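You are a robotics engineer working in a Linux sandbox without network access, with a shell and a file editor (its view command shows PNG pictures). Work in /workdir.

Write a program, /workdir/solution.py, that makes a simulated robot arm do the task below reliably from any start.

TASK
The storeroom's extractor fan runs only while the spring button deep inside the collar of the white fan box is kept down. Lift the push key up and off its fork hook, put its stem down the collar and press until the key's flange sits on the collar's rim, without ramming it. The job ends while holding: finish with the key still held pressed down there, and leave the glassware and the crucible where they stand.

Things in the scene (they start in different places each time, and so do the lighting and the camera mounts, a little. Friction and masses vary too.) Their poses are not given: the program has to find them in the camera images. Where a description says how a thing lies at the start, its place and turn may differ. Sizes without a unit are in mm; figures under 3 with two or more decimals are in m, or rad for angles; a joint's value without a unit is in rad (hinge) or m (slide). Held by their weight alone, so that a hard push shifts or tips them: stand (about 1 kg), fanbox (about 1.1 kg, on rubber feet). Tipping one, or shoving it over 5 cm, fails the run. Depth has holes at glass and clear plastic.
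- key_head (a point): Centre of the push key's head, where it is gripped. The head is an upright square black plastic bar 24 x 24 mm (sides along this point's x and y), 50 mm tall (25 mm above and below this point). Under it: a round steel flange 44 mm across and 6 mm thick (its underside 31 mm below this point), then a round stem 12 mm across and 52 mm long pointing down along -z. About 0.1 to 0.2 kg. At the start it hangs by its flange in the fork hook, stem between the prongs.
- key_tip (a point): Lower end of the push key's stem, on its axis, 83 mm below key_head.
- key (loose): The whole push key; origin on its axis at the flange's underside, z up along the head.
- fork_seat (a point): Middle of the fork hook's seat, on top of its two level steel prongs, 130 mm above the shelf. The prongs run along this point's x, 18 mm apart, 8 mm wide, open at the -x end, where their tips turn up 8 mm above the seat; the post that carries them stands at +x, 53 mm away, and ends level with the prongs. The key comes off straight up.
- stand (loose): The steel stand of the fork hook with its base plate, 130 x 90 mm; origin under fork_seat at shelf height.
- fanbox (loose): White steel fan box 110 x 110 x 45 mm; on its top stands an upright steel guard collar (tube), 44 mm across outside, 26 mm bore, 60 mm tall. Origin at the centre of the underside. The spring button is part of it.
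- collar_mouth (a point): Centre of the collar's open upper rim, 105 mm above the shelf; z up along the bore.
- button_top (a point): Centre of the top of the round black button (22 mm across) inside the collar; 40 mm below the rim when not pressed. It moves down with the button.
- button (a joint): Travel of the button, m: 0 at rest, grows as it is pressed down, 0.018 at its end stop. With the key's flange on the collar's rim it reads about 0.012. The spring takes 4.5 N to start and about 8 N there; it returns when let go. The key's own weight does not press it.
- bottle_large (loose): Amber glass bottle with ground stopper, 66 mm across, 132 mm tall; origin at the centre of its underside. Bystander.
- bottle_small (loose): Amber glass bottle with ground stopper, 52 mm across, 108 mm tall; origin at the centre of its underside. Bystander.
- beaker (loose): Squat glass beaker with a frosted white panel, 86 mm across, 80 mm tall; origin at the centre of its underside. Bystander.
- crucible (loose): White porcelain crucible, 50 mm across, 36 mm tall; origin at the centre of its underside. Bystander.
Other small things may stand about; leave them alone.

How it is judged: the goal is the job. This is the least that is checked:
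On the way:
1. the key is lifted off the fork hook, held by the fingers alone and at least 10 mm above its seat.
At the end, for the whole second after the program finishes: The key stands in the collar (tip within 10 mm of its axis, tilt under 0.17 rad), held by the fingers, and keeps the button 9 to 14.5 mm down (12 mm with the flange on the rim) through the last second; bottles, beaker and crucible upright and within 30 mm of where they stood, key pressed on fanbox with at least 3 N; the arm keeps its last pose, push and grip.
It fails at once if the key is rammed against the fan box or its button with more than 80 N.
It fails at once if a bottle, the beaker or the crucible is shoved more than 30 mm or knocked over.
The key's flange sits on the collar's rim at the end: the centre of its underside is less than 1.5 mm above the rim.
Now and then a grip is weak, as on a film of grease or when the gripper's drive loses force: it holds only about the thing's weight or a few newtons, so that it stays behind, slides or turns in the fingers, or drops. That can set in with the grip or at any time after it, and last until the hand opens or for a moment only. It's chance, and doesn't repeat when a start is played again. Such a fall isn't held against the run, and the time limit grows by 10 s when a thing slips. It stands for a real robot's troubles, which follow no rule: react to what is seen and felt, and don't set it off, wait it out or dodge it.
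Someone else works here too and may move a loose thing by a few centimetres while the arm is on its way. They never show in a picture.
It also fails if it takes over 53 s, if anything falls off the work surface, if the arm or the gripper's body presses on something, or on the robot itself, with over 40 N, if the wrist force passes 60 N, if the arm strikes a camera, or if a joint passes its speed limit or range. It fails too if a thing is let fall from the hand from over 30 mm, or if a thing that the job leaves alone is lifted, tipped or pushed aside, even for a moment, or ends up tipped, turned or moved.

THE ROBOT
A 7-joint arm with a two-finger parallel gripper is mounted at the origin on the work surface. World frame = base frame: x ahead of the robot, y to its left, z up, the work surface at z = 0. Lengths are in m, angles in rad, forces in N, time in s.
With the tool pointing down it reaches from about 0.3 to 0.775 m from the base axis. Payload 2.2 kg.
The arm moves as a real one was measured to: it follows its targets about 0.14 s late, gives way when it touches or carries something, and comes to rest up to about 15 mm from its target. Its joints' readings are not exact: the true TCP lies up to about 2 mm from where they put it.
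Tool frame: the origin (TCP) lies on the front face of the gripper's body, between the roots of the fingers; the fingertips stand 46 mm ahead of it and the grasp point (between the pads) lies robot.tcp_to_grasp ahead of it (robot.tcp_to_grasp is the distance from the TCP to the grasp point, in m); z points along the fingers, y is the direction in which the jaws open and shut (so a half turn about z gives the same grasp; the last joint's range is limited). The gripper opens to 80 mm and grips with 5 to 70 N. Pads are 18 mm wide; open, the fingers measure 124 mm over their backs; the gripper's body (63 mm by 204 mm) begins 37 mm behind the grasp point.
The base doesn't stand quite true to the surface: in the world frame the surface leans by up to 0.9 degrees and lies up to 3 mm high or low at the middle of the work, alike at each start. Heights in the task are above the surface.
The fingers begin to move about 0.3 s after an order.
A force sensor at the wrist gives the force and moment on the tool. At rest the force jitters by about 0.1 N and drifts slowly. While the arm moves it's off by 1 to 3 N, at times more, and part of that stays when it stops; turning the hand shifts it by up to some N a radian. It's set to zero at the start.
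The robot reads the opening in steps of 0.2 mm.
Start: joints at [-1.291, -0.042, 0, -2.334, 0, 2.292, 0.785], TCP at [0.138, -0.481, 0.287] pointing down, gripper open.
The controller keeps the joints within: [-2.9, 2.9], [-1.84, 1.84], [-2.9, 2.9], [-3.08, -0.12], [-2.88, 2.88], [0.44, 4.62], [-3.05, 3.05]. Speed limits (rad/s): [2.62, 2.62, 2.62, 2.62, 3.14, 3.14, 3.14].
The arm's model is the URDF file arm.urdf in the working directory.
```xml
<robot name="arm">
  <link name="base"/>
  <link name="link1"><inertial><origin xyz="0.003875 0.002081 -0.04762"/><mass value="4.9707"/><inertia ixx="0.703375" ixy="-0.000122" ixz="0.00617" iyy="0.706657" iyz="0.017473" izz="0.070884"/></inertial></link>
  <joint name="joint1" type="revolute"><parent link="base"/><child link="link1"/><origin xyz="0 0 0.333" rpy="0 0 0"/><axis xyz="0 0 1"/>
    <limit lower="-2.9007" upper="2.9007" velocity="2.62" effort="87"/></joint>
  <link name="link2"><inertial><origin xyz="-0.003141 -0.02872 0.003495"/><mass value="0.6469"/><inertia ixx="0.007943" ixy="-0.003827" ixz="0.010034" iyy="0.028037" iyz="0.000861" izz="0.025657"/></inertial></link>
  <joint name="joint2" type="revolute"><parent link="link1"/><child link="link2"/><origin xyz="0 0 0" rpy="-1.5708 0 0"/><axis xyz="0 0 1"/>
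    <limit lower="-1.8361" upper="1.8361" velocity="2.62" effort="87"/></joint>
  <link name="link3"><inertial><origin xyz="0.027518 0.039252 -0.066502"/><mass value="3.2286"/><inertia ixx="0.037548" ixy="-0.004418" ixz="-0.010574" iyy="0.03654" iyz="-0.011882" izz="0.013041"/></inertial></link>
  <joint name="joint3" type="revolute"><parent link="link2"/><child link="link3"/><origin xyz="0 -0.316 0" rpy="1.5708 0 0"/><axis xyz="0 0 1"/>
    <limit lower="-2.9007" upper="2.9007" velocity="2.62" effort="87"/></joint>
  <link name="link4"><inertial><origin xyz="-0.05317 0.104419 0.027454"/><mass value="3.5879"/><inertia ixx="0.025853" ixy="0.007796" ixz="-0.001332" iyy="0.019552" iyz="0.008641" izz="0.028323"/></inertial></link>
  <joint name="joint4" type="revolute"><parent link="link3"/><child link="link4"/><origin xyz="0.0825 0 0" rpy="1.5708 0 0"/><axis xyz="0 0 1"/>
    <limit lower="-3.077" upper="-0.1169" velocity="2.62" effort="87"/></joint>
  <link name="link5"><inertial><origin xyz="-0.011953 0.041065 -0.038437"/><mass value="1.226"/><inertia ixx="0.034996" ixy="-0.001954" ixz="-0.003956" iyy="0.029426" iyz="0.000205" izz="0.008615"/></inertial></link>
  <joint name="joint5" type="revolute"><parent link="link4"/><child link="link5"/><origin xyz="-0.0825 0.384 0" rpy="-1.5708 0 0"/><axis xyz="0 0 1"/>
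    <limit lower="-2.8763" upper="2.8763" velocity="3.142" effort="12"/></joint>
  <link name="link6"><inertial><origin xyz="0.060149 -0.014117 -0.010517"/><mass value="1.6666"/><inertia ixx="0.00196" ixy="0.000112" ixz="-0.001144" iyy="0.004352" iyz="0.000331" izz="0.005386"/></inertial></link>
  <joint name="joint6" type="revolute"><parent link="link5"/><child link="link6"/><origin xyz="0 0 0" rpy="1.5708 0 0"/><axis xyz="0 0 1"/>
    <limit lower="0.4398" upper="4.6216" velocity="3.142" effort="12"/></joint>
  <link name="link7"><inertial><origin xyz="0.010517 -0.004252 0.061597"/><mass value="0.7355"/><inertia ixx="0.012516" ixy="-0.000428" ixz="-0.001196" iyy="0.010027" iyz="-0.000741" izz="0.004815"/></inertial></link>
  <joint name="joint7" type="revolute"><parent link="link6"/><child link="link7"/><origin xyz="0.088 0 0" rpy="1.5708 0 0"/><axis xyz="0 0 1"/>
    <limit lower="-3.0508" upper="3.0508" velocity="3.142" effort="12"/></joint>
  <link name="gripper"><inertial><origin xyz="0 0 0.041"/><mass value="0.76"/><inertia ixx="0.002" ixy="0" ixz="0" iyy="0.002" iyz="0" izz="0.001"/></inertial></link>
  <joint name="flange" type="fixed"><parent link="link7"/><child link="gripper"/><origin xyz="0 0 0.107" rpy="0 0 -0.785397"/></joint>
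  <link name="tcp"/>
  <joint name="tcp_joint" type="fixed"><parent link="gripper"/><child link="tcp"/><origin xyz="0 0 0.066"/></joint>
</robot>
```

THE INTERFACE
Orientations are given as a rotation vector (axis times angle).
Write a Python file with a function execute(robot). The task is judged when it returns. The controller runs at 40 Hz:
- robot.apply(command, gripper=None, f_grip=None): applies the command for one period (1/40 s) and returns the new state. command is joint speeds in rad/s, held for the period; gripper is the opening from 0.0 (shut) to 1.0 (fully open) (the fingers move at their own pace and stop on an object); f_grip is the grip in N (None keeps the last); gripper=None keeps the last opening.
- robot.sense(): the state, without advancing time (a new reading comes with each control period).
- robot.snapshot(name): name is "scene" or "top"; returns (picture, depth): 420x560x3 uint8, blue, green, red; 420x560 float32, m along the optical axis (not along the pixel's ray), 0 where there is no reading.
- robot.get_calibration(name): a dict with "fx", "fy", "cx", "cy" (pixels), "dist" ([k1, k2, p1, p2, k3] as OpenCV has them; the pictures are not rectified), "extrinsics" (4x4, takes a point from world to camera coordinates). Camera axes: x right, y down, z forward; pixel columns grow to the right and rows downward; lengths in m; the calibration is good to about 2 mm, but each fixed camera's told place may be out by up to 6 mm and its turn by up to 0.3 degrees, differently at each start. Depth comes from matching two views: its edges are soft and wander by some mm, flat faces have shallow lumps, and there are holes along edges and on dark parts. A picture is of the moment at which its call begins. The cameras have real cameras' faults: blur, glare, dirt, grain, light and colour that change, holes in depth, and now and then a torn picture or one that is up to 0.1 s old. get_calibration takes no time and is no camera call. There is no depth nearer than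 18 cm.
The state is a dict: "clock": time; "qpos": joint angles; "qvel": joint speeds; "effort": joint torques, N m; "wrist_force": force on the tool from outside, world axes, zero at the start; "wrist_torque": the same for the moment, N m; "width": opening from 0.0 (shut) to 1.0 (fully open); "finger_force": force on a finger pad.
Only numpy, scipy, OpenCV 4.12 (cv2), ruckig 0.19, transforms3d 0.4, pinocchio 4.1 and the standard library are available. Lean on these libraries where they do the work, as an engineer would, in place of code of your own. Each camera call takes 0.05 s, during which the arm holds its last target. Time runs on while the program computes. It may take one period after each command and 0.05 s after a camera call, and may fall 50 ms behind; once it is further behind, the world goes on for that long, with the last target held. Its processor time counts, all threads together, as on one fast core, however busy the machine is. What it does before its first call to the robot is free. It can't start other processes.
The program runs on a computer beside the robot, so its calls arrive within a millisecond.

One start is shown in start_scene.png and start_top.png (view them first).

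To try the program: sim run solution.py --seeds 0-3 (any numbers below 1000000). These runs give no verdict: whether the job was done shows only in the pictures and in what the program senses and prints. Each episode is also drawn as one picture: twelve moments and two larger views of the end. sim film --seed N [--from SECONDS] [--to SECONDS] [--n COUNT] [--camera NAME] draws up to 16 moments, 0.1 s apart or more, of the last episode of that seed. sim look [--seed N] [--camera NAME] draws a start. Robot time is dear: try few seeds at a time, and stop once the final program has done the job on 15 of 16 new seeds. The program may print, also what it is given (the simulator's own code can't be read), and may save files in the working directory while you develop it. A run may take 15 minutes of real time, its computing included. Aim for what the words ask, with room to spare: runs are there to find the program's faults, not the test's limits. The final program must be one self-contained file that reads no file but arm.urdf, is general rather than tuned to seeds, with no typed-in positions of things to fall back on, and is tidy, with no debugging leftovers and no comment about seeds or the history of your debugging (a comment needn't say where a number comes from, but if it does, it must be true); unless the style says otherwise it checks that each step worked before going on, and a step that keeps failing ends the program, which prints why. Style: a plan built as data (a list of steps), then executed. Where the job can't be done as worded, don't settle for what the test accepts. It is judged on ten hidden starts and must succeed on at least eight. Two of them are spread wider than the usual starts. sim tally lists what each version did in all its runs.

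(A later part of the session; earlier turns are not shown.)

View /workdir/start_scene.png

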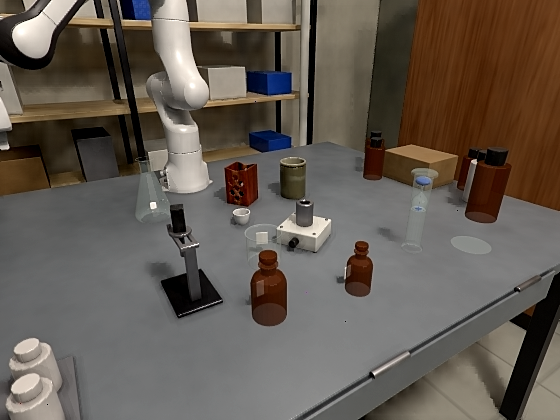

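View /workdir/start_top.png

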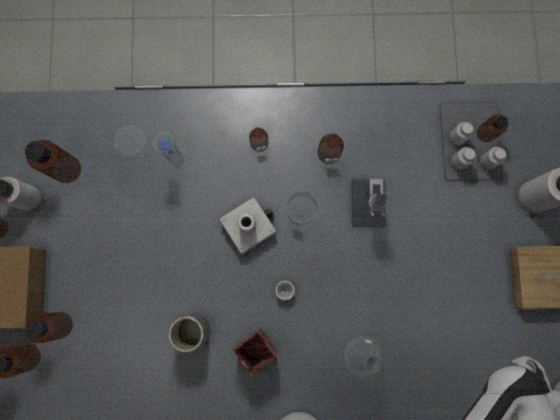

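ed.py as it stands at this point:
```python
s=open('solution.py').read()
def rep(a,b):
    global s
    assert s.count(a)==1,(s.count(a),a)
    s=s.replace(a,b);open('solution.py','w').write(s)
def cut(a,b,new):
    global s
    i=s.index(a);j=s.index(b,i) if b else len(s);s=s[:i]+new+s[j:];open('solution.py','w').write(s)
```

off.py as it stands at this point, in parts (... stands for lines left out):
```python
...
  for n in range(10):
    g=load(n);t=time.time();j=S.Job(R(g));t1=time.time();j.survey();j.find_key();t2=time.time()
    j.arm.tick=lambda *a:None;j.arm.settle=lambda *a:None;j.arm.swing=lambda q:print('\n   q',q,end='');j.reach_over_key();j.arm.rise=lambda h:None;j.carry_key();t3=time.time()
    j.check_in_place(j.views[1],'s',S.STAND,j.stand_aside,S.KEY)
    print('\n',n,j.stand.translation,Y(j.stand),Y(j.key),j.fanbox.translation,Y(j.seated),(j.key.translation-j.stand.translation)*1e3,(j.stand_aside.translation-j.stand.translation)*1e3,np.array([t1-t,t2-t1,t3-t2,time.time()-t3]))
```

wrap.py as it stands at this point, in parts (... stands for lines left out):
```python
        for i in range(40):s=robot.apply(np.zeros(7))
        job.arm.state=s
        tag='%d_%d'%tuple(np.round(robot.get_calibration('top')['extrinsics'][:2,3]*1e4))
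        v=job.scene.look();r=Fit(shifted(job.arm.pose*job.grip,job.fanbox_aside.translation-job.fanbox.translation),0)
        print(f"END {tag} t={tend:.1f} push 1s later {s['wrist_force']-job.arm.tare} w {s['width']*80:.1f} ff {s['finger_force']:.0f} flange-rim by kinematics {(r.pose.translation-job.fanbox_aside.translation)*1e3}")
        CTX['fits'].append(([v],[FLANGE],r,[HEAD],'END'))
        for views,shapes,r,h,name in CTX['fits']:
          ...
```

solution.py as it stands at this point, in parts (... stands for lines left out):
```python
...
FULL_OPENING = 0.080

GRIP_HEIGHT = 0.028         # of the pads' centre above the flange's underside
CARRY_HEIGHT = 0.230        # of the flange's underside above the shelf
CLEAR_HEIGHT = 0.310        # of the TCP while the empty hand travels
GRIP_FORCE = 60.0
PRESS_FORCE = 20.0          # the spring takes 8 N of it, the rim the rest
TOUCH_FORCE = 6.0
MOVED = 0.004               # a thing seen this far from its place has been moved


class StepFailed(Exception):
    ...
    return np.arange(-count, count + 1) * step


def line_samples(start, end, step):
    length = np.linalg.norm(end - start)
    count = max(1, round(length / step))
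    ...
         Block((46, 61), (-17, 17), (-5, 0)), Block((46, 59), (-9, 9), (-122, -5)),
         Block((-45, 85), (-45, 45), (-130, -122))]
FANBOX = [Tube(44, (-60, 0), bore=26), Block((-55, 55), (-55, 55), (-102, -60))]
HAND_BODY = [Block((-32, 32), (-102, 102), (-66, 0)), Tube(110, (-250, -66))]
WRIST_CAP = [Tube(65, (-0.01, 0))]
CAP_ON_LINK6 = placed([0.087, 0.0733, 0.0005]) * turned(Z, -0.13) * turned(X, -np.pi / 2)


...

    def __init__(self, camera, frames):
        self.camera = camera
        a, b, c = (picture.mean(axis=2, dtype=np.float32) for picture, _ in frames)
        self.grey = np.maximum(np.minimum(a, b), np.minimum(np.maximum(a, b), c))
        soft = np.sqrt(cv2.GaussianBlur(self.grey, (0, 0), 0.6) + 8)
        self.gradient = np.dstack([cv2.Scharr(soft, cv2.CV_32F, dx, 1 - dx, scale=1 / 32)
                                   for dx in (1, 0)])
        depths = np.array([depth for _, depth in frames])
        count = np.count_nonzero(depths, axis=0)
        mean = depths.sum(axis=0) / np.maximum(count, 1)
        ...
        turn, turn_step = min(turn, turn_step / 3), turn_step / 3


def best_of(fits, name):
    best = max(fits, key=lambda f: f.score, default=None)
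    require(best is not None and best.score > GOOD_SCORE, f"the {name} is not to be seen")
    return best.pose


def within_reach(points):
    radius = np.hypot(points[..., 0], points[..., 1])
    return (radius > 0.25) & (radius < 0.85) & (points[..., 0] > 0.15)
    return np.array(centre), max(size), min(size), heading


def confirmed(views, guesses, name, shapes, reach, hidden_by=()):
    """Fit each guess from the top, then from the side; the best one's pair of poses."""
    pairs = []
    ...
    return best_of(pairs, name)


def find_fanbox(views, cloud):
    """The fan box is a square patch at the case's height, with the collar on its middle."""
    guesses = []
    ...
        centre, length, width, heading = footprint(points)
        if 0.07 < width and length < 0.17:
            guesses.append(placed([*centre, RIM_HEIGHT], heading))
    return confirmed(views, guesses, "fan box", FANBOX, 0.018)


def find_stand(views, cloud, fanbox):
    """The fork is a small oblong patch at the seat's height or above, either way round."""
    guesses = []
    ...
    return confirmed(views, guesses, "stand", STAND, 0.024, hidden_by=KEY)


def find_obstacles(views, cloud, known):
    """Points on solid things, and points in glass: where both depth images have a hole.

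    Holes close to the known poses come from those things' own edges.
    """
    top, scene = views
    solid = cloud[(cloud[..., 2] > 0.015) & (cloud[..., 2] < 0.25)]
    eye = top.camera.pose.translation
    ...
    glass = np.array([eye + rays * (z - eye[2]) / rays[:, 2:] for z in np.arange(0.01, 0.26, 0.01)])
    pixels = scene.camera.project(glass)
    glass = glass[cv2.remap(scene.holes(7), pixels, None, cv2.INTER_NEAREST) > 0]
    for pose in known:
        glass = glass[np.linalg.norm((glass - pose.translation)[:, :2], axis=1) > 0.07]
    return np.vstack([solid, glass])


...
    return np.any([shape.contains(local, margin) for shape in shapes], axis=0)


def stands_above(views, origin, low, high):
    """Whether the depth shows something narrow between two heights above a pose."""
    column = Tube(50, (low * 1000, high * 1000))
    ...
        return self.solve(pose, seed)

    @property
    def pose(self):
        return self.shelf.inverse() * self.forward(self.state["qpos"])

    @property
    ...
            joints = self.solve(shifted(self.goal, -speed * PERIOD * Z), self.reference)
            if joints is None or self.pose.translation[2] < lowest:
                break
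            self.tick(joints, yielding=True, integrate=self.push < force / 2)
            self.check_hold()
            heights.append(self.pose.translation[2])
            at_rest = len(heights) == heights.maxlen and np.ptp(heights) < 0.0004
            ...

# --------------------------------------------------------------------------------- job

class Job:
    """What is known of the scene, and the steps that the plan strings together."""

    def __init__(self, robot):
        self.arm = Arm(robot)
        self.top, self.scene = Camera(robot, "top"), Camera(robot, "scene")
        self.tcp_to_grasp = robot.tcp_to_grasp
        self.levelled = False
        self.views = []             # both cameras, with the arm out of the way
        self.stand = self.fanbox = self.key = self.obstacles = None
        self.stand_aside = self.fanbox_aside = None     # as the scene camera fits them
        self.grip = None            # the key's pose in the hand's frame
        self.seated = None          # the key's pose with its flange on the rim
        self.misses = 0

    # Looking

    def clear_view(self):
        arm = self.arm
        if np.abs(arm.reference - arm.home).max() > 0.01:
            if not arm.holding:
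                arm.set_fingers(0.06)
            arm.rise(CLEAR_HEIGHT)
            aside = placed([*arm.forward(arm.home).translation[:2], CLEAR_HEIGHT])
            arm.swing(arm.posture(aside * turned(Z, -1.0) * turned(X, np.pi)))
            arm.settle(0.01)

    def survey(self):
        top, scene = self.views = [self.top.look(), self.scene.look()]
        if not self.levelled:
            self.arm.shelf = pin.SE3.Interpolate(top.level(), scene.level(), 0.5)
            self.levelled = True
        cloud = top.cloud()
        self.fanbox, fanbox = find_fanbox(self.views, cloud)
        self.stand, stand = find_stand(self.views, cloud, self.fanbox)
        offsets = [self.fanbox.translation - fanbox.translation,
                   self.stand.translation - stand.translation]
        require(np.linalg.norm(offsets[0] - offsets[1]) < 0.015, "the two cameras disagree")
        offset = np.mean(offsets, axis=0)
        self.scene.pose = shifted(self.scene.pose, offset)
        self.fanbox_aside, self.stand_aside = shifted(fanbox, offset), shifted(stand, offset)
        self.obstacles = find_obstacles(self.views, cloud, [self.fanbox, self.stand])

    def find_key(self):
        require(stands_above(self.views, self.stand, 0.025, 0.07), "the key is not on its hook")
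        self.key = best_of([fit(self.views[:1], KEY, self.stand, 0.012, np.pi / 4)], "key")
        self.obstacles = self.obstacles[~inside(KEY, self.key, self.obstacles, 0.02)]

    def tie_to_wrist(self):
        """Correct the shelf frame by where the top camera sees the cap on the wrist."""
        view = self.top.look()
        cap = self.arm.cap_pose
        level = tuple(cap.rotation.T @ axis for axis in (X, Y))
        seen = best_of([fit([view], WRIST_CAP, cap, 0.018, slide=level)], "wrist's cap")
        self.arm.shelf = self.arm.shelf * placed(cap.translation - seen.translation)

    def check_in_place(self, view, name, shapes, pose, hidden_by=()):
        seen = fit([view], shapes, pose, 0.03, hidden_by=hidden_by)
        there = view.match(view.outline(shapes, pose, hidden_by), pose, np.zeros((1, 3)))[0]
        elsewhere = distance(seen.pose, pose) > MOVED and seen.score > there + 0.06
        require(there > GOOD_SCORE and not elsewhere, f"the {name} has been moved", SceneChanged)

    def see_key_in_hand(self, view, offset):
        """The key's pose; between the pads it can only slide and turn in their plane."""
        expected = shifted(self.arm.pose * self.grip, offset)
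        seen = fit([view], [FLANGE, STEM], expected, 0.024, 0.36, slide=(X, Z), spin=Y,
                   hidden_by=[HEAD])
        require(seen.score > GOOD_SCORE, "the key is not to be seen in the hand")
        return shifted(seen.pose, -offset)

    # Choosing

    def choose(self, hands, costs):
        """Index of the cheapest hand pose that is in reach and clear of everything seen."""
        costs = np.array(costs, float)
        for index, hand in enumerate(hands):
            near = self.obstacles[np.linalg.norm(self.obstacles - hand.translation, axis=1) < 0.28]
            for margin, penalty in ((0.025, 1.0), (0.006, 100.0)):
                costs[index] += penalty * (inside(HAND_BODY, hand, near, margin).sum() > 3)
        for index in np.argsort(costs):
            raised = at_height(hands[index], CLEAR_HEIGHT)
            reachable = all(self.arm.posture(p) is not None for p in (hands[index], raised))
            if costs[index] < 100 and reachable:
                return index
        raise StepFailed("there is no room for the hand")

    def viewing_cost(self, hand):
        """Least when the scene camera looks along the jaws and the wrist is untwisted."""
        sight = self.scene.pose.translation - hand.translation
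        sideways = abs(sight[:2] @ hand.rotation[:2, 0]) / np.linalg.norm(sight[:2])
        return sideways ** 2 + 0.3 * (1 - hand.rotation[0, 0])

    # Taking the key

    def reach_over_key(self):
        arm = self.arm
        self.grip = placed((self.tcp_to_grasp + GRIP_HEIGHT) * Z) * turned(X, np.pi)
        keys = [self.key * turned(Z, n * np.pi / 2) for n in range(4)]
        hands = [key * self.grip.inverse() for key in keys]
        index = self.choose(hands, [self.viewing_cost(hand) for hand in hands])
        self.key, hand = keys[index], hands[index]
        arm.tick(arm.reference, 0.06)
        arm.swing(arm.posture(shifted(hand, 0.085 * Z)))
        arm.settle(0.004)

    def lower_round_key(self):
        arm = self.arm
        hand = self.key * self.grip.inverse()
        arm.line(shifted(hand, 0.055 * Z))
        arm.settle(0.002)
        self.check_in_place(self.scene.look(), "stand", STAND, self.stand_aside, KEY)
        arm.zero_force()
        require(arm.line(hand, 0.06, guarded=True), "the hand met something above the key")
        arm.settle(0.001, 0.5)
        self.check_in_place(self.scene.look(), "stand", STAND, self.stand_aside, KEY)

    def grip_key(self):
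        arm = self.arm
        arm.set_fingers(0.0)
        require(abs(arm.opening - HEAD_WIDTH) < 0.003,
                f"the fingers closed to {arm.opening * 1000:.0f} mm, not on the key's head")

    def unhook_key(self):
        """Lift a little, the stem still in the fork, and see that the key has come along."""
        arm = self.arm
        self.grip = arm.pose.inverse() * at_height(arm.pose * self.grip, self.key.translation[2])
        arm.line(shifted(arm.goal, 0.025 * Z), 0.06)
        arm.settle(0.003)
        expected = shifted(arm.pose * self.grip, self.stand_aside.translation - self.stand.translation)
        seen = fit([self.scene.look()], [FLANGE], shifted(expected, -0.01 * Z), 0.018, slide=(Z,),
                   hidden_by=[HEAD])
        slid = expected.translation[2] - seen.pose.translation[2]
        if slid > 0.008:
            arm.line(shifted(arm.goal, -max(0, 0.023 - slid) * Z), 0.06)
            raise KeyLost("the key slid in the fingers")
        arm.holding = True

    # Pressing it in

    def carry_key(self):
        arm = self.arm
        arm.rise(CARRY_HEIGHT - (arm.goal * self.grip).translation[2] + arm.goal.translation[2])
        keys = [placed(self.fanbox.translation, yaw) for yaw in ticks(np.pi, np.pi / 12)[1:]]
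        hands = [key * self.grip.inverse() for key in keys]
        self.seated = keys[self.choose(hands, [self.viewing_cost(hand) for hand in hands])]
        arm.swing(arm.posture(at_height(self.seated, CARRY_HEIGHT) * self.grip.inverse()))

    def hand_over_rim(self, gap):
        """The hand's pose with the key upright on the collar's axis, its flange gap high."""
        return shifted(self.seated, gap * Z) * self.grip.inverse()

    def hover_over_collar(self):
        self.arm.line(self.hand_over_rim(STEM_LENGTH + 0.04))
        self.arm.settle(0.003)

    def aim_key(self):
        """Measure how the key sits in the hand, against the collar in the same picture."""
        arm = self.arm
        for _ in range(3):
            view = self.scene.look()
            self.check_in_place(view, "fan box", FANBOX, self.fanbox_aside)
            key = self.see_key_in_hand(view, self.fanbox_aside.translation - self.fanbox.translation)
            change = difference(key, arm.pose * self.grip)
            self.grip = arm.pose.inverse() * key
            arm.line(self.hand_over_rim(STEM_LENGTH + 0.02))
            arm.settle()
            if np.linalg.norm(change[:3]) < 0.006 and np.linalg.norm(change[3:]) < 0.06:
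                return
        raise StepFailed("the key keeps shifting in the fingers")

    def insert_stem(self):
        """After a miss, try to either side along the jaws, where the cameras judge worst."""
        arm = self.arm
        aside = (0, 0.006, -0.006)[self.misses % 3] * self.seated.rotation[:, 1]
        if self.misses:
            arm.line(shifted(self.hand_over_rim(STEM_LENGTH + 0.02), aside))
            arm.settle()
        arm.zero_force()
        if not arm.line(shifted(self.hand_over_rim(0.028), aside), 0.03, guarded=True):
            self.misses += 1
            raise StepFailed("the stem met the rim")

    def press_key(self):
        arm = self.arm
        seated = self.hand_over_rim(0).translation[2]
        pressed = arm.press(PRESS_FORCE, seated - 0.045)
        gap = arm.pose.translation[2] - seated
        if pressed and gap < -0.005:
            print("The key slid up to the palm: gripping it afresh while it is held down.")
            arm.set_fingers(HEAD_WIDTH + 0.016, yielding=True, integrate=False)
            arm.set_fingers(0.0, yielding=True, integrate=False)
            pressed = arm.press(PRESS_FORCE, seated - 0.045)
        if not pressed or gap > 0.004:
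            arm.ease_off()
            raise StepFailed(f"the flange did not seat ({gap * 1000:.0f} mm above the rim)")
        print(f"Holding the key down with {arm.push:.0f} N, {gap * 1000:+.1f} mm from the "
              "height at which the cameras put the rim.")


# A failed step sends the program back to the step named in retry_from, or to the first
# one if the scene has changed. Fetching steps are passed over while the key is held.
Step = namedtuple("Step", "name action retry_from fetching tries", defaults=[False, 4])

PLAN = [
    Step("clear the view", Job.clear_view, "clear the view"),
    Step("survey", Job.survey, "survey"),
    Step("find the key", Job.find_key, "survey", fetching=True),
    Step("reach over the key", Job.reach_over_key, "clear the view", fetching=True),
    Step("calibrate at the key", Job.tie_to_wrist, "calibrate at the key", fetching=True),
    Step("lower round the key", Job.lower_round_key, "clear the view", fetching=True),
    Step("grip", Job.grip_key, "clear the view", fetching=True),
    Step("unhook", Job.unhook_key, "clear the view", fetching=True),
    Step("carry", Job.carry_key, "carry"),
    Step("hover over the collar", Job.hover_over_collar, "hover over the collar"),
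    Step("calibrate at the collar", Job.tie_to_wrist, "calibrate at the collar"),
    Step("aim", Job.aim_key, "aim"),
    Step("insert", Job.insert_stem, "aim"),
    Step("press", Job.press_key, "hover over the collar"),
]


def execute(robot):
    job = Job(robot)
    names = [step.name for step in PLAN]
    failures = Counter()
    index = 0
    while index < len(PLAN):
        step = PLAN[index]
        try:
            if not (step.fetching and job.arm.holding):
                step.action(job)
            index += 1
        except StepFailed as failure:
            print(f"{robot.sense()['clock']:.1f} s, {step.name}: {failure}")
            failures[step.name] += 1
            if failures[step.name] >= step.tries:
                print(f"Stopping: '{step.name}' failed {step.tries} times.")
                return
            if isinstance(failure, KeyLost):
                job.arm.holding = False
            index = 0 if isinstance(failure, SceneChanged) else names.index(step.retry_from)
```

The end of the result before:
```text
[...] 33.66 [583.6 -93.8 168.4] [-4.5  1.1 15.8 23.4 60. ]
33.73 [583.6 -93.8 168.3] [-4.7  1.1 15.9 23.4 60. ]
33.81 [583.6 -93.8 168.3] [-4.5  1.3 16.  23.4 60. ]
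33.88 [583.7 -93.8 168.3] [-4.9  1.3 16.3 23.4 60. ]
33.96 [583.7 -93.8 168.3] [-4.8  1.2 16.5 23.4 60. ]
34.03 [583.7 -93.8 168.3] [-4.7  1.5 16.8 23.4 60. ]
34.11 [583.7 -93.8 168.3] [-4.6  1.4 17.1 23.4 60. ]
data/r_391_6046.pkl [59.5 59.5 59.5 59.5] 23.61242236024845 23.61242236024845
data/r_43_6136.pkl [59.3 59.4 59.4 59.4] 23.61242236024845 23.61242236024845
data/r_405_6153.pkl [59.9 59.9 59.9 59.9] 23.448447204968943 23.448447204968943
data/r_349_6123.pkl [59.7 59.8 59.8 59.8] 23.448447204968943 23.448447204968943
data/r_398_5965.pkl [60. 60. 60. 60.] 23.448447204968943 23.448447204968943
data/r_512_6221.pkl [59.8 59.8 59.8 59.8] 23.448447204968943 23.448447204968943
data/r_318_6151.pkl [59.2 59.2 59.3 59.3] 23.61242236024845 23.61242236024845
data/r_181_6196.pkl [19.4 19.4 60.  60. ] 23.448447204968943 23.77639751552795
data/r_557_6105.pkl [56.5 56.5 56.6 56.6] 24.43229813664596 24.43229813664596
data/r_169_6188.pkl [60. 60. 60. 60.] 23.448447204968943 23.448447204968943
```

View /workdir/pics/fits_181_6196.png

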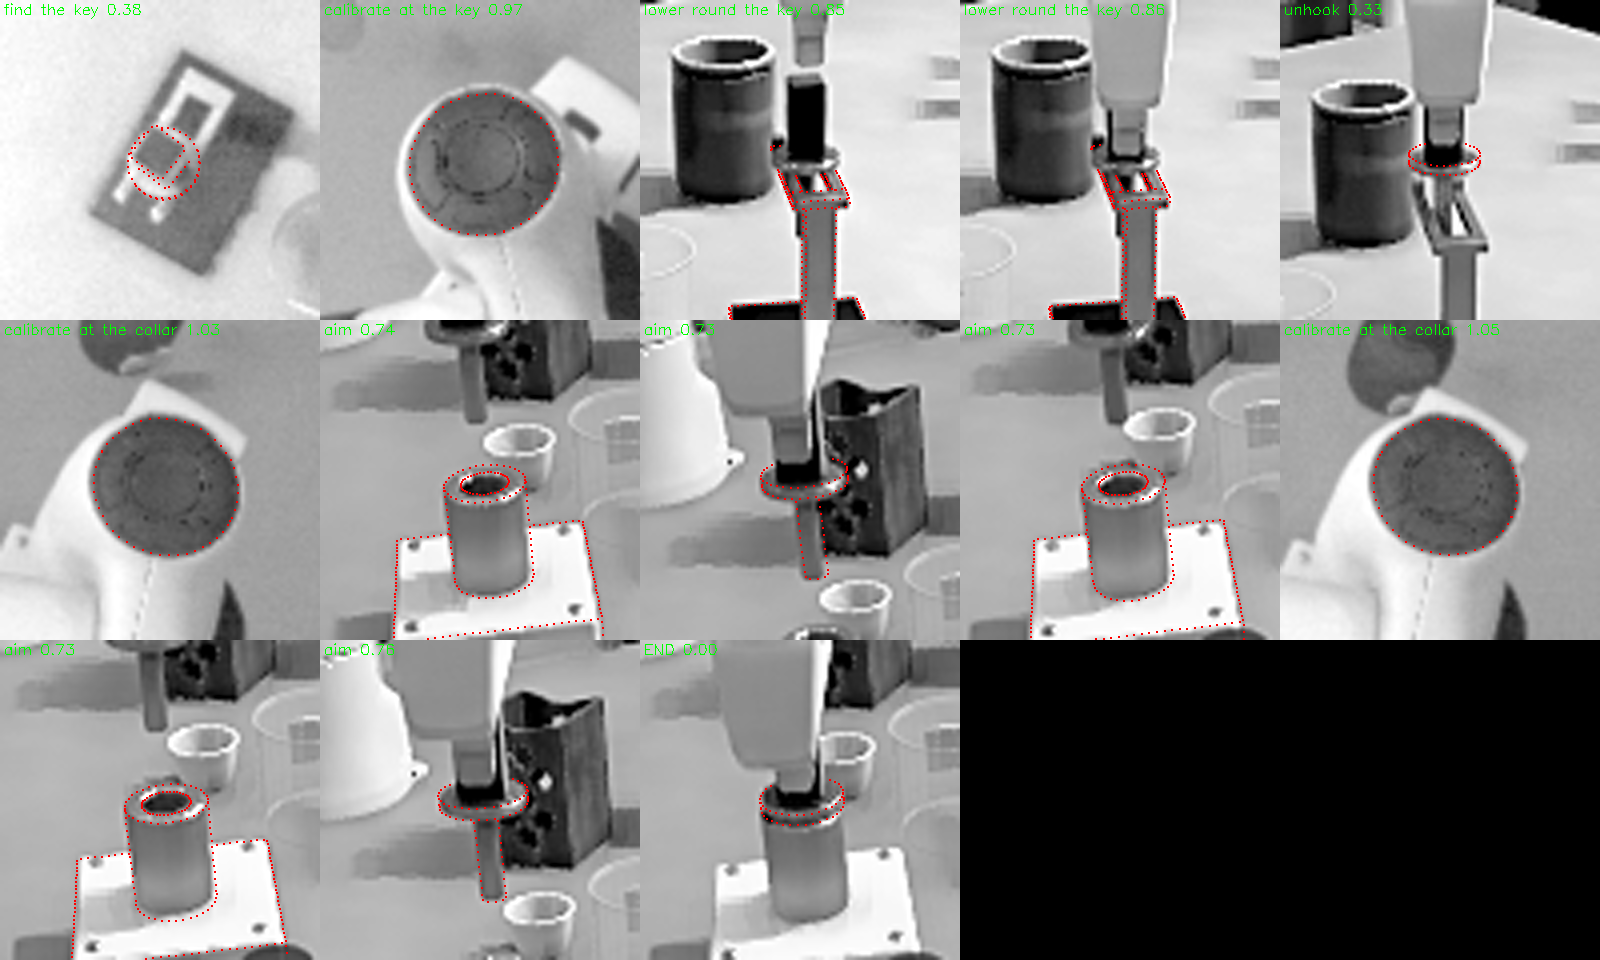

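```bash
cd /workdir; python3 - <<'E'
from ed import *
rep("CARRY_HEIGHT = 0.230","CARRY_HEIGHT = 0.225")
rep("GRIP_FORCE = 60.0\n","OPEN_WIDTH = 0.055\nGRIP_FORCE = 60.0\n")
rep("MOVED = 0.004               # a thing seen this far from its place has been moved\n","")
rep("HAND_BODY = [Block((-32, 32), (-102, 102), (-66, 0)), Tube(110, (-250, -66))]\n",
"HAND_BODY = [Block((-32, 32), (-102, 102), (-66, 0)), Tube(110, (-250, -66))]\nOPEN_FINGERS = [Block((-11, 11), (-50, 50), (0, 20)), Block((-9, 9), (-42, 42), (20, 46))]\n")
rep("def line_samples",'''def middle(a, b, c):
    return np.maximum(np.minimum(a, b), np.minimum(np.maximum(a, b), c))


def line_samples''')
cut("        a, b, c = (picture","        soft =","        self.grey = middle(*(picture.mean(axis=2, dtype=np.float32) for picture, _ in frames))\n")
cut("        depths = np.array","    def cloud",'''        depth = middle(*(depth for _, depth in frames))
        self.depth = np.where(depth > 0, depth, np.nan).astype(np.float32)

''')
cut("def best_of","def within_reach",'''def track(view, shapes, pose, reach, turn=0.0, **how):
    """Refine a pose, and take one further off only if it fits clearly better."""
    near = fit([view], shapes, pose, 0.003, min(turn, 0.07), **how)
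    far = fit([view], shapes, pose, reach, turn, **how)
    return far if far.score > near.score + 0.06 else near


def best_of(fits, name):
    best = max(fits, key=lambda f: f.score, default=None)
    require(best is not None and best.score > GOOD_SCORE, f"the {name} is not to be seen")
    return best.pose


''')
cut("def confirmed","def find_fanbox",'''def confirmed(views, guesses, shapes, turn, hidden_by=()):
    """Fit each guess from the top, then from the side; each fit holds both poses."""
    pairs = []
    for guess in guesses:
        above = fit(views[:1], shapes, guess, 0.021, turn, hidden_by=hidden_by)
        if above.score > 0.8 * GOOD_SCORE:
            aside = fit(views[1:], shapes, above.pose, 0.024, hidden_by=hidden_by)
            pairs.append(Fit((above.pose, aside.pose), (above.score + aside.score) / 2))
    return pairs


''')
rep('''return confirmed(views, guesses, "fan box", FANBOX, 0.018)''','''return best_of(confirmed(views, guesses, FANBOX, np.pi / 4), "fan box")''')
cut("def find_stand","def find_obstacles",'''def rises_above(clouds, origin, low, high):
    """Whether the depth shows something between two heights over a pose's origin."""
    column = [Tube(50, (low * 1000, high * 1000))]
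    return sum(inside(column, origin, cloud, 0).sum() for cloud in clouds) > 25


def find_loaded_stand(views, clouds, fanbox):
    """Both cameras' poses of the stand if the key hangs on it, else None.

    From above, fork and key are a small, high, oblong patch that may lie either way round.
    """
    guesses = []
    cloud = clouds[0]
    for points in blobs(cloud, within_reach(cloud) & (cloud[..., 2] > 0.08), 30):
        centre, length, width, heading = footprint(points)
        apart = np.linalg.norm(centre - fanbox.translation[:2]) > 0.06
        if apart and length < 0.14 and width < 0.075 and 0.12 < points[:, 2].max() < 0.22:
            guesses += [placed([*centre, SEAT_HEIGHT], yaw) * placed(-0.014 * X)
                        for yaw in (heading, heading + np.pi)]
    loaded = [f for f in confirmed(views, guesses, STAND, 0.36, hidden_by=KEY)
              if f.score > GOOD_SCORE and rises_above(clouds, f.pose[0], 0.025, 0.07)]
    return best_of(loaded, "stand") if loaded else None


def find_key_in_collar(views, fanbox):
    """The key stands on the button, and may lean any way."""
    found = fit(views, KEY, shifted(fanbox, 0.012 * Z), 0.009, np.pi / 4)
    for spin, turn in ((X, 0.36), (Y, 0.36), (Z, np.pi / 4), (X, 0.12), (Y, 0.12)):
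        found = fit(views, KEY, found.pose, 0.009, turn, spin=spin)
    return best_of([found], "key in the collar")


def find_fallen_key(views, cloud, before, fanbox):
    """The key lies on its flange's edge, stem or head down, where nothing was before."""
    fits = []
    risen = (cloud[..., 2] > before[..., 2] + 0.012) & (cloud[..., 2] < 0.1) & within_reach(cloud)
    for points in blobs(cloud, risen, 25):
        centre = np.median(points, axis=0)
        on_case = FANBOX[1].contains(fanbox.actInv(np.r_[centre[:2], CASE_HEIGHT / 2]), 0)
        if footprint(points)[1] > 0.14 or (on_case and points[:, 2].max() < CASE_HEIGHT + 0.015):
            continue
        height = FLANGE.radius + CASE_HEIGHT * on_case
        for pitch in (0.30, -0.19):
            lying = placed([*centre[:2], height]) * turned(Y, np.pi / 2 - pitch)
            level = tuple(lying.rotation.T @ axis for axis in (X, Y))
            fits.append(fit(views, KEY, lying, 0.036, np.pi, level, lying.rotation.T @ Z))
    return best_of(fits, "fallen key")


''')
cut("def find_obstacles","    top, scene = views",'''def find_obstacles(views, cloud):
    """Points on solid things, and points in glass: where both depth images have a hole."""
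''')
cut("    for pose in known:","    return np.vstack([solid","")
cut("def stands_above","# ------","")  if False else None
i=s.index("def stands_above");j=s.index("# ---",i);rep(s[i:j],"")
rep('''    @property
    def push''','''    @property
    def grip_is_weak(self):
        return self.state["finger_force"] < 0.6 * GRIP_FORCE

    @property
    def push''')
rep('''    @property
    def pose(self)''','''    def forearm(self, joints):
        """Points along the forearm and wrist, in the shelf frame."""
        self.forward(joints)
        elbow, wrist, flange = (self.shelf.actInv(self.data.oMi[n].translation) for n in (4, 5, 7))
        return np.vstack([np.linspace(elbow, wrist, 6), flange])

    @property
    def pose(self)''')
rep('''integrate=self.push < force / 2)
            self.check_hold()
''','''integrate=self.push < force / 2)
''')
cut("class Job:","# A failed step",'''class Job:
    """What is known of the scene, and the steps that the plan strings together."""

    def __init__(self, robot):
        self.arm = Arm(robot)
        self.top, self.scene = Camera(robot, "top"), Camera(robot, "scene")
        self.upright_grip = placed((robot.tcp_to_grasp + GRIP_HEIGHT) * Z) * turned(X, np.pi)
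        self.views = self.clouds = None     # of both cameras, with the arm out of the way
        self.first_cloud = None             # the top camera's, before anything was touched
        self.obstacles = None
        self.fanbox = self.key = None
        self.stand = None                   # as the scene camera sees it, if the key hangs there
        self.key_offset = None              # from the key to where the scene camera has it
        self.grip = None                    # the key's pose in the hand's frame
        self.seat_yaw = None                # the key's heading in the collar
        self.misses = 0                     # times the stem has met the rim

    # Looking

    def clear_view(self):
        arm = self.arm
        if np.abs(arm.reference - arm.home).max() > 0.01:
            if not arm.holding:
                arm.set_fingers(OPEN_WIDTH)
            arm.rise(CLEAR_HEIGHT)
            arm.swing(arm.posture(at_height(arm.forward(arm.home), CLEAR_HEIGHT)))
            arm.settle(0.01)

    def survey(self):
        """Find the fan box and the obstacles, and make the two cameras agree on the box."""
        top, scene = self.views = [self.top.look(), self.scene.look()]
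        if self.first_cloud is None:
            self.arm.shelf = pin.SE3.Interpolate(top.level(), scene.level(), 0.5)
            self.first_cloud = top.cloud()
        cloud = top.cloud()
        self.fanbox, aside = find_fanbox(self.views, cloud)
        self.scene.pose = shifted(self.scene.pose, self.fanbox.translation - aside.translation)
        self.clouds = [cloud, scene.cloud()]
        self.obstacles = find_obstacles(self.views, cloud)
        self.ignore([Tube(80, (-50, 150))], self.fanbox, 0)

    def ignore(self, shapes, pose, margin):
        self.obstacles = self.obstacles[~inside(shapes, pose, self.obstacles, margin)]

    def find_key(self):
        self.stand, self.key_offset = None, np.zeros(3)
        if rises_above(self.clouds, self.fanbox, 0.03, 0.08):
            self.key = find_key_in_collar(self.views, self.fanbox)
        elif stand := find_loaded_stand(self.views, self.clouds, self.fanbox):
            above, self.stand = stand
            self.key_offset = self.stand.translation - above.translation
            self.key = fit(self.views[:1], KEY, above, 0.012, np.pi / 4).pose
            self.ignore([Tube(150, (-10, 150))], above, 0)
        else:
            self.key = find_fallen_key(self.views, self.clouds[0], self.first_cloud, self.fanbox)
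            self.ignore(KEY, self.key, 0.015)

    def tie_to_wrist(self):
        """Correct the shelf frame by where the top camera sees the cap on the wrist."""
        cap = self.arm.cap_pose
        if cap.rotation[2, 2] > np.cos(0.5):
            level = tuple(cap.rotation.T @ axis for axis in (X, Y))
            seen = best_of([fit([self.top.look()], WRIST_CAP, cap, 0.021, slide=level)], "wrist")
            self.arm.shelf = self.arm.shelf * placed(cap.translation - seen.translation)

    def check_stand(self):
        if self.stand is not None:
            seen = track(self.scene.look(), STAND, self.stand, 0.036, hidden_by=KEY)
            require(seen.score > GOOD_SCORE and distance(seen.pose, self.stand) < 0.007,
                    "the stand has been moved", SceneChanged)

    def follow_fanbox(self, view):
        """Keep up with the fan box if someone shifts it; returns whether that happened."""
        seen = track(view, FANBOX, self.fanbox, 0.018)
        if distance(seen.pose, self.fanbox) < 0.002 and seen.score > 1.5 * GOOD_SCORE:
            return False
        seen = fit([view], FANBOX, self.fanbox, 0.06, 0.36)
        require(seen.score > 1.5 * GOOD_SCORE, "the fan box is not where it was", SceneChanged)
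        print(f"The fan box has been moved by {distance(seen.pose, self.fanbox) * 1000:.0f} mm.")
        self.fanbox, self.misses = seen.pose, 0
        return True

    # Choosing

    def choose(self, hands, costs, shapes):
        """Index of the cheapest hand pose that the arm can be lowered to, clear of everything."""
        best, least = None, np.inf
        for index in np.argsort(costs):
            hand, cost = hands[index], costs[index]
            if cost >= least:
                break
            joints = self.arm.posture(at_height(hand, CLEAR_HEIGHT))
            joints = None if joints is None else self.arm.solve(hand, joints)
            if joints is None:
                continue
            near = self.obstacles[np.linalg.norm(self.obstacles - hand.translation, axis=1) < 0.4]
            by_arm = np.linalg.norm(near[:, None] - self.arm.forearm(joints), axis=2).min(axis=1)
            way_down = near - np.arange(0, 0.15, 0.02)[:, None, None] * Z
            for margin, penalty in ((0.02, 1.0), (0.005, np.inf)):
                hit = inside(shapes, hand, way_down, margin).any(axis=0) | (by_arm < 0.09 + margin)
                cost += penalty if hit.sum() > 3 else 0
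            if cost < least:
                best, least = index, cost
        require(best is not None, "there is no room for the hand")
        return best

    def viewing_cost(self, hand):
        """Least when the scene camera looks along the jaws and the wrist is untwisted."""
        sight = (self.scene.pose.translation - hand.translation)[:2]
        along = sight @ hand.rotation[:2, 1] / np.linalg.norm(sight)
        return 1 - along ** 2 + 0.3 * (1 + hand.rotation[1, 1])

    def slanted_grips(self):
        """Grips for a lying key: the hand leans to the head's end, and later the other way."""
        pitch = np.arcsin(self.key.rotation[2, 2])
        pads = placed(GRIP_HEIGHT * Z)
        for lean in np.radians([45, 35, 25, 15]):
            slant = np.pi / 2 - pitch - lean
            tipped = self.upright_grip * pads * turned(Y, slant) * placed(0.003 * X) * pads.inverse()
            for flip in (0, np.pi):
                yield turned(Z, flip) * tipped, max(lean, slant)

    # Taking the key

    def reach_over_key(self):
        arm = self.arm
        if self.key.rotation[2, 2] > 0.7:
            grips = [self.upright_grip * turned(Z, n * np.pi / 2) for n in range(4)]
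            hands = [self.key * grip.inverse() for grip in grips]
            index = self.choose(hands, [self.viewing_cost(hand) for hand in hands], HAND_BODY)
            self.grip = self.upright_grip
        else:
            grips, costs = zip(*self.slanted_grips())
            hands = [self.key * grip.inverse() for grip in grips]
            index = self.choose(hands, costs, HAND_BODY + OPEN_FINGERS)
            self.grip = grips[index]
        self.key = hands[index] * self.grip
        arm.tick(arm.reference, OPEN_WIDTH)
        arm.swing(arm.posture(at_height(hands[index], CLEAR_HEIGHT - 0.02)))
        arm.settle(0.004)

    def lower_round_key(self):
        arm = self.arm
        hand = self.key * self.grip.inverse()
        arm.line(shifted(hand, 0.052 * Z))
        arm.settle(0.002)
        self.check_stand()
        arm.zero_force()
        require(arm.line(hand, 0.06, guarded=True), "the hand met something above the key")
        arm.settle(0.001, 0.5)
        self.check_stand()

    def grip_key(self):
        self.arm.set_fingers(0.0)
        width = self.arm.opening
        require(HEAD_WIDTH - 0.003 < width < 1.5 * HEAD_WIDTH,
                f"the fingers closed to {width * 1000:.0f} mm, not on the key's head")

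    def unhook_key(self):
        """Lift a little and see that the key comes along; if not, set it back and let go."""
        arm = self.arm
        start, lift = arm.goal, 0.025
        arm.line(shifted(start, lift * Z), 0.06)
        arm.settle(0.003)
        require(arm.opening > 0.7 * HEAD_WIDTH, "the key slipped out of the fingers", KeyLost)
        expected = shifted(arm.pose * self.grip, self.key_offset)
        seen = track(self.scene.look(), [FLANGE], expected, lift + 0.003,
                     slide=(expected.rotation.T @ Z,), hidden_by=[HEAD])
        slid = np.clip(expected.translation[2] - seen.pose.translation[2], 0, lift)
        if slid > 0.008 or arm.grip_is_weak:
            arm.line(shifted(start, slid * Z), 0.06)
            arm.set_fingers(OPEN_WIDTH)
            arm.line(start, 0.06)
            raise StepFailed(f"the grip is weak (the key slid {slid * 1000:.0f} mm)")
        arm.holding = True

    # Pressing it in

    def hand_over_rim(self, gap):
        """The hand's pose with the key upright on the collar's axis, its flange gap high."""
        return placed(self.fanbox.translation + gap * Z, self.seat_yaw) * self.grip.inverse()

    def carry_key(self):
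        arm = self.arm
        yaws = ticks(np.pi, np.pi / 12)[1:]
        hands = [placed(self.fanbox.translation, yaw) * self.grip.inverse() for yaw in yaws]
        costs = [self.viewing_cost(hand) for hand in hands]
        self.seat_yaw = yaws[self.choose(hands, costs, HAND_BODY)]
        above = self.hand_over_rim(CARRY_HEIGHT - RIM_HEIGHT)
        arm.rise(above.translation[2])
        arm.swing(arm.posture(above))

    def hover_over_collar(self):
        self.arm.line(self.hand_over_rim(STEM_LENGTH + 0.04))
        self.arm.settle(0.003)

    def aim_key(self):
        """Bring the tip to just above the bore, until a look shows nothing left to correct.

        Between the pads the key can only slide and turn in their plane.
        """
        arm = self.arm
        for _ in range(6):
            view = self.scene.look()
            arm.wait(PERIOD)
            arm.check_hold()
            self.follow_fanbox(view)
            seen = track(view, [FLANGE, STEM], arm.pose * self.grip, 0.024, 0.36,
                         slide=(X, Z), spin=Y, hidden_by=[HEAD])
            self.grip = arm.pose.inverse() * best_of([seen], "key in the hand")
            aimed = self.hand_over_rim(STEM_LENGTH + 0.012)
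            error = difference(aimed, arm.goal)
            if np.linalg.norm(error[:3]) < 0.003 and np.linalg.norm(error[3:]) < 0.035:
                return
            if np.linalg.norm(error[:2]) > 0.01 or error[2] > 0.003:
                arm.rise(aimed.translation[2])
                arm.line(at_height(aimed, arm.goal.translation[2]))
            arm.line(aimed)
            arm.settle(0.0015, 0.7)
        raise StepFailed("the key or the fan box keeps shifting")

    def insert_stem(self):
        """After a miss, try to either side along the jaws, where the cameras judge worst."""
        arm = self.arm
        aside = (0, 0.006, -0.006)[self.misses % 3] * arm.pose.rotation[:, 1]
        if self.misses:
            arm.line(shifted(self.hand_over_rim(STEM_LENGTH + 0.012), aside))
            arm.settle()
        arm.zero_force()
        if not arm.line(shifted(self.hand_over_rim(0.028), aside), 0.03, guarded=True):
            self.misses += 1
            raise StepFailed("the stem met the rim")

    def press_key(self):
        arm = self.arm
        seated = self.hand_over_rim(0).translation[2]
        pressed = arm.press(PRESS_FORCE, seated - 0.045)
        if pressed and arm.grip_is_weak and arm.pose.translation[2] < seated - 0.005:
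            print("The key slid up to the palm: gripping it afresh while it is held down.")
            arm.set_fingers(HEAD_WIDTH + 0.016, yielding=True, integrate=False)
            arm.set_fingers(0.0, yielding=True, integrate=False)
            pressed = arm.press(PRESS_FORCE, seated - 0.045)
        gap = arm.pose.translation[2] - seated
        if not pressed or gap > 0.005 or arm.opening < 0.7 * HEAD_WIDTH:
            arm.ease_off()
            arm.check_hold()
            raise StepFailed(f"the flange did not seat ({gap * 1000:.0f} mm above the rim)")
        print(f"Holding the key down with {arm.push:.0f} N, {gap * 1000:+.1f} mm from the "
              "height at which the cameras put the rim.")


''')
rep('''Job.unhook_key, "clear the view",''','''Job.unhook_key, "grip",''')
E
sed -i 's/shifted(job.arm.pose\*job.grip,job.fanbox_aside.translation-job.fanbox.translation)/job.arm.pose*job.grip/; s/job.fanbox_aside/job.fanbox/g; s/print(.  stand.,job.stand.translation\*1e3,.box./print("  box"/' wrap.py
python3 - <<'E'
s=open('/workdir/off.py').read()
s=s.replace("j.check_in_place(j.views[1],'s',S.STAND,j.stand_aside,S.KEY)","j.check_stand();j.follow_fanbox(j.scene.look())").replace("Y(j.seated)","j.seat_yaw").replace("(j.stand_aside.translation-j.stand.translation)","j.key_offset")
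open('/workdir/off.py','w').write(s)
E
OMP_NUM_THREADS=1 python3 off.py
```

```text
    fan box [0.8]    stand [0.609]
   q [ 0.232  0.143 -0.005 -2.061  0.014  2.201 -0.291]
   q [-0.083  0.425 -0.002 -1.654  0.012  2.074  2.266]
 0 [0.557 0.133 0.13 ] -0.6 1.3 [ 0.664 -0.052  0.105] -1.5707963267948966 [-1.202  0.009  0.   ] [ 1.202 -0.009  0.   ] [0.1   0.955 0.433 0.159]
    fan box [0.813]    stand [0.683]
   q [-0.183  0.057 -0.005 -2.189  0.014  2.241  0.106]
   q [ 0.428  0.177 -0.005 -2.018  0.016  2.197  0.414]
 1 [ 0.528 -0.096  0.13 ] 0.54 0.48 [0.532 0.245 0.105] 0.7853981633974483 [ 1.205 -0.044  0.   ] [-0.287 -0.17   0.   ] [0.094 1.721 0.059 0.234]
    fan box [0.739]    stand [0.769]
   q [ 0.281  0.121 -0.004 -2.097  0.013  2.22   0.009]
   q [-0.156  0.165 -0.004 -2.043  0.013  2.205 -0.43 ]
 2 [0.546 0.153 0.13 ] -0.49 1.05 [ 0.571 -0.088  0.105] 1.0471975511965976 [-3.318  5.141  0.   ] [ 3.318 -5.141  0.   ] [0.084 1.333 0.047 0.159]
    fan box [0.776 0.17 ]    stand [0.72  0.567]
   q [-0.468  0.163 -0.001 -2.059  0.004  2.217  1.857]
   q [ 0.187  0.074 -0.002 -2.173  0.007  2.245  0.181]
 3 [ 0.515 -0.26   0.13 ] 0.11 -1.54 [0.534 0.102 0.105] 0.7853981633974483 [-2.367  1.014  0.   ] [ 2.723 -0.378  0.   ] [0.045 1.407 0.046 0.127]
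    fan box [0.611]    stand [0.585]
   q [ 0.278  0.57  -0.001 -1.434  0.011  2.001  1.678]
   q [-0.487  0.239 -0.002 -1.948  0.006  2.178 -1.016]
 4 [0.68  0.197 0.13 ] -0.51 -0.62 [ 0.531 -0.28   0.105] 1.308996938995747 [1.69 0.96 0.  ] [-1.69 -0.96  0.  ] [0.049 1.415 0.084 0.159]
    fan box [0.849]    stand [0.732]
   q [-0.559 -0.114 -0.002 -2.399  0.004  2.278 -1.069]
   q [ 0.273  0.063 -0.003 -2.178  0.01   2.238  0.264]
 5 [ 0.405 -0.253  0.13 ] -0.24 1.29 [0.521 0.147 0.105] 0.7853981633974483 [-1.544  2.106  0.   ] [ 2.195 -2.252  0.   ] [0.05  1.234 0.032 0.137]
    fan box [0.724]    stand [0.666]
   q [ 0.494  0.263 -0.002 -1.901  0.007  2.165  0.215]
   q [-0.318  0.591 -0.001 -1.4    0.005  1.987 -0.582]
 6 [0.539 0.293 0.13 ] -0.15 1.06 [ 0.68  -0.222  0.105] 1.0471975511965976 [1.217 0.054 0.   ] [-1.089 -0.508  0.   ] [0.043 1.143 0.052 0.132]
    fan box [0.727 0.189]    stand [0.648]
   q [ 0.534  0.175 -0.002 -2.033  0.008  2.208  1.342]
   q [-0.221 -0.11  -0.002 -2.396  0.006  2.283 -0.489]
 7 [0.499 0.3   0.13 ] 0.34 -0.03 [ 0.466 -0.104  0.105] 1.0471975511965976 [ 1.787 -2.212  0.   ] [-0.787  2.197  0.   ] [0.042 0.913 0.085 0.135]
    fan box [0.737]    stand [0.759]
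   q [-0.424 -0.113 -0.002 -2.395  0.006  2.276 -0.702]
   q [ 0.241  0.346 -0.002 -1.78   0.01   2.124  0.495]
 8 [ 0.432 -0.193  0.13 ] -0.33 1.06 [0.623 0.155 0.105] 0.5235987755982988 [ 2.819 -2.202  0.   ] [-2.096  2.12   0.   ] [0.062 1.719 0.09  0.159]
    fan box [0.805]    stand [0.67]
   q [-0.491  0.105 -0.003 -2.132  0.01   2.232 -1.044]
Traceback (most recent call last):
  File "/workdir/off.py", line 17, in <module>
    j.arm.tick=lambda *a:None;j.arm.settle=lambda *a:None;j.arm.swing=lambda q:print('\n   q',q,end='');j.reach_over_key();j.arm.rise=lambda h:None;j.carry_key();t3=time.time()
                                                                                                                                                    ~~~~~~~~~~~^^
  File "/workdir/solution.py", line 787, in carry_key
    self.seat_yaw = yaws[self.choose(hands, costs, HAND_BODY)]
                         ~~~~~~~~~~~^^^^^^^^^^^^^^^^^^^^^^^^^
  File "/workdir/solution.py", line 703, in choose
    require(best is not None, "there is no room for the hand")
    ~~~~~~~^^^^^^^^^^^^^^^^^^^^^^^^^^^^^^^^^^^^^^^^^^^^^^^^^^^
  File "/workdir/solution.py", line 51, in require
    raise failure(reason)
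solution.StepFailed: there is no room for the hand
```

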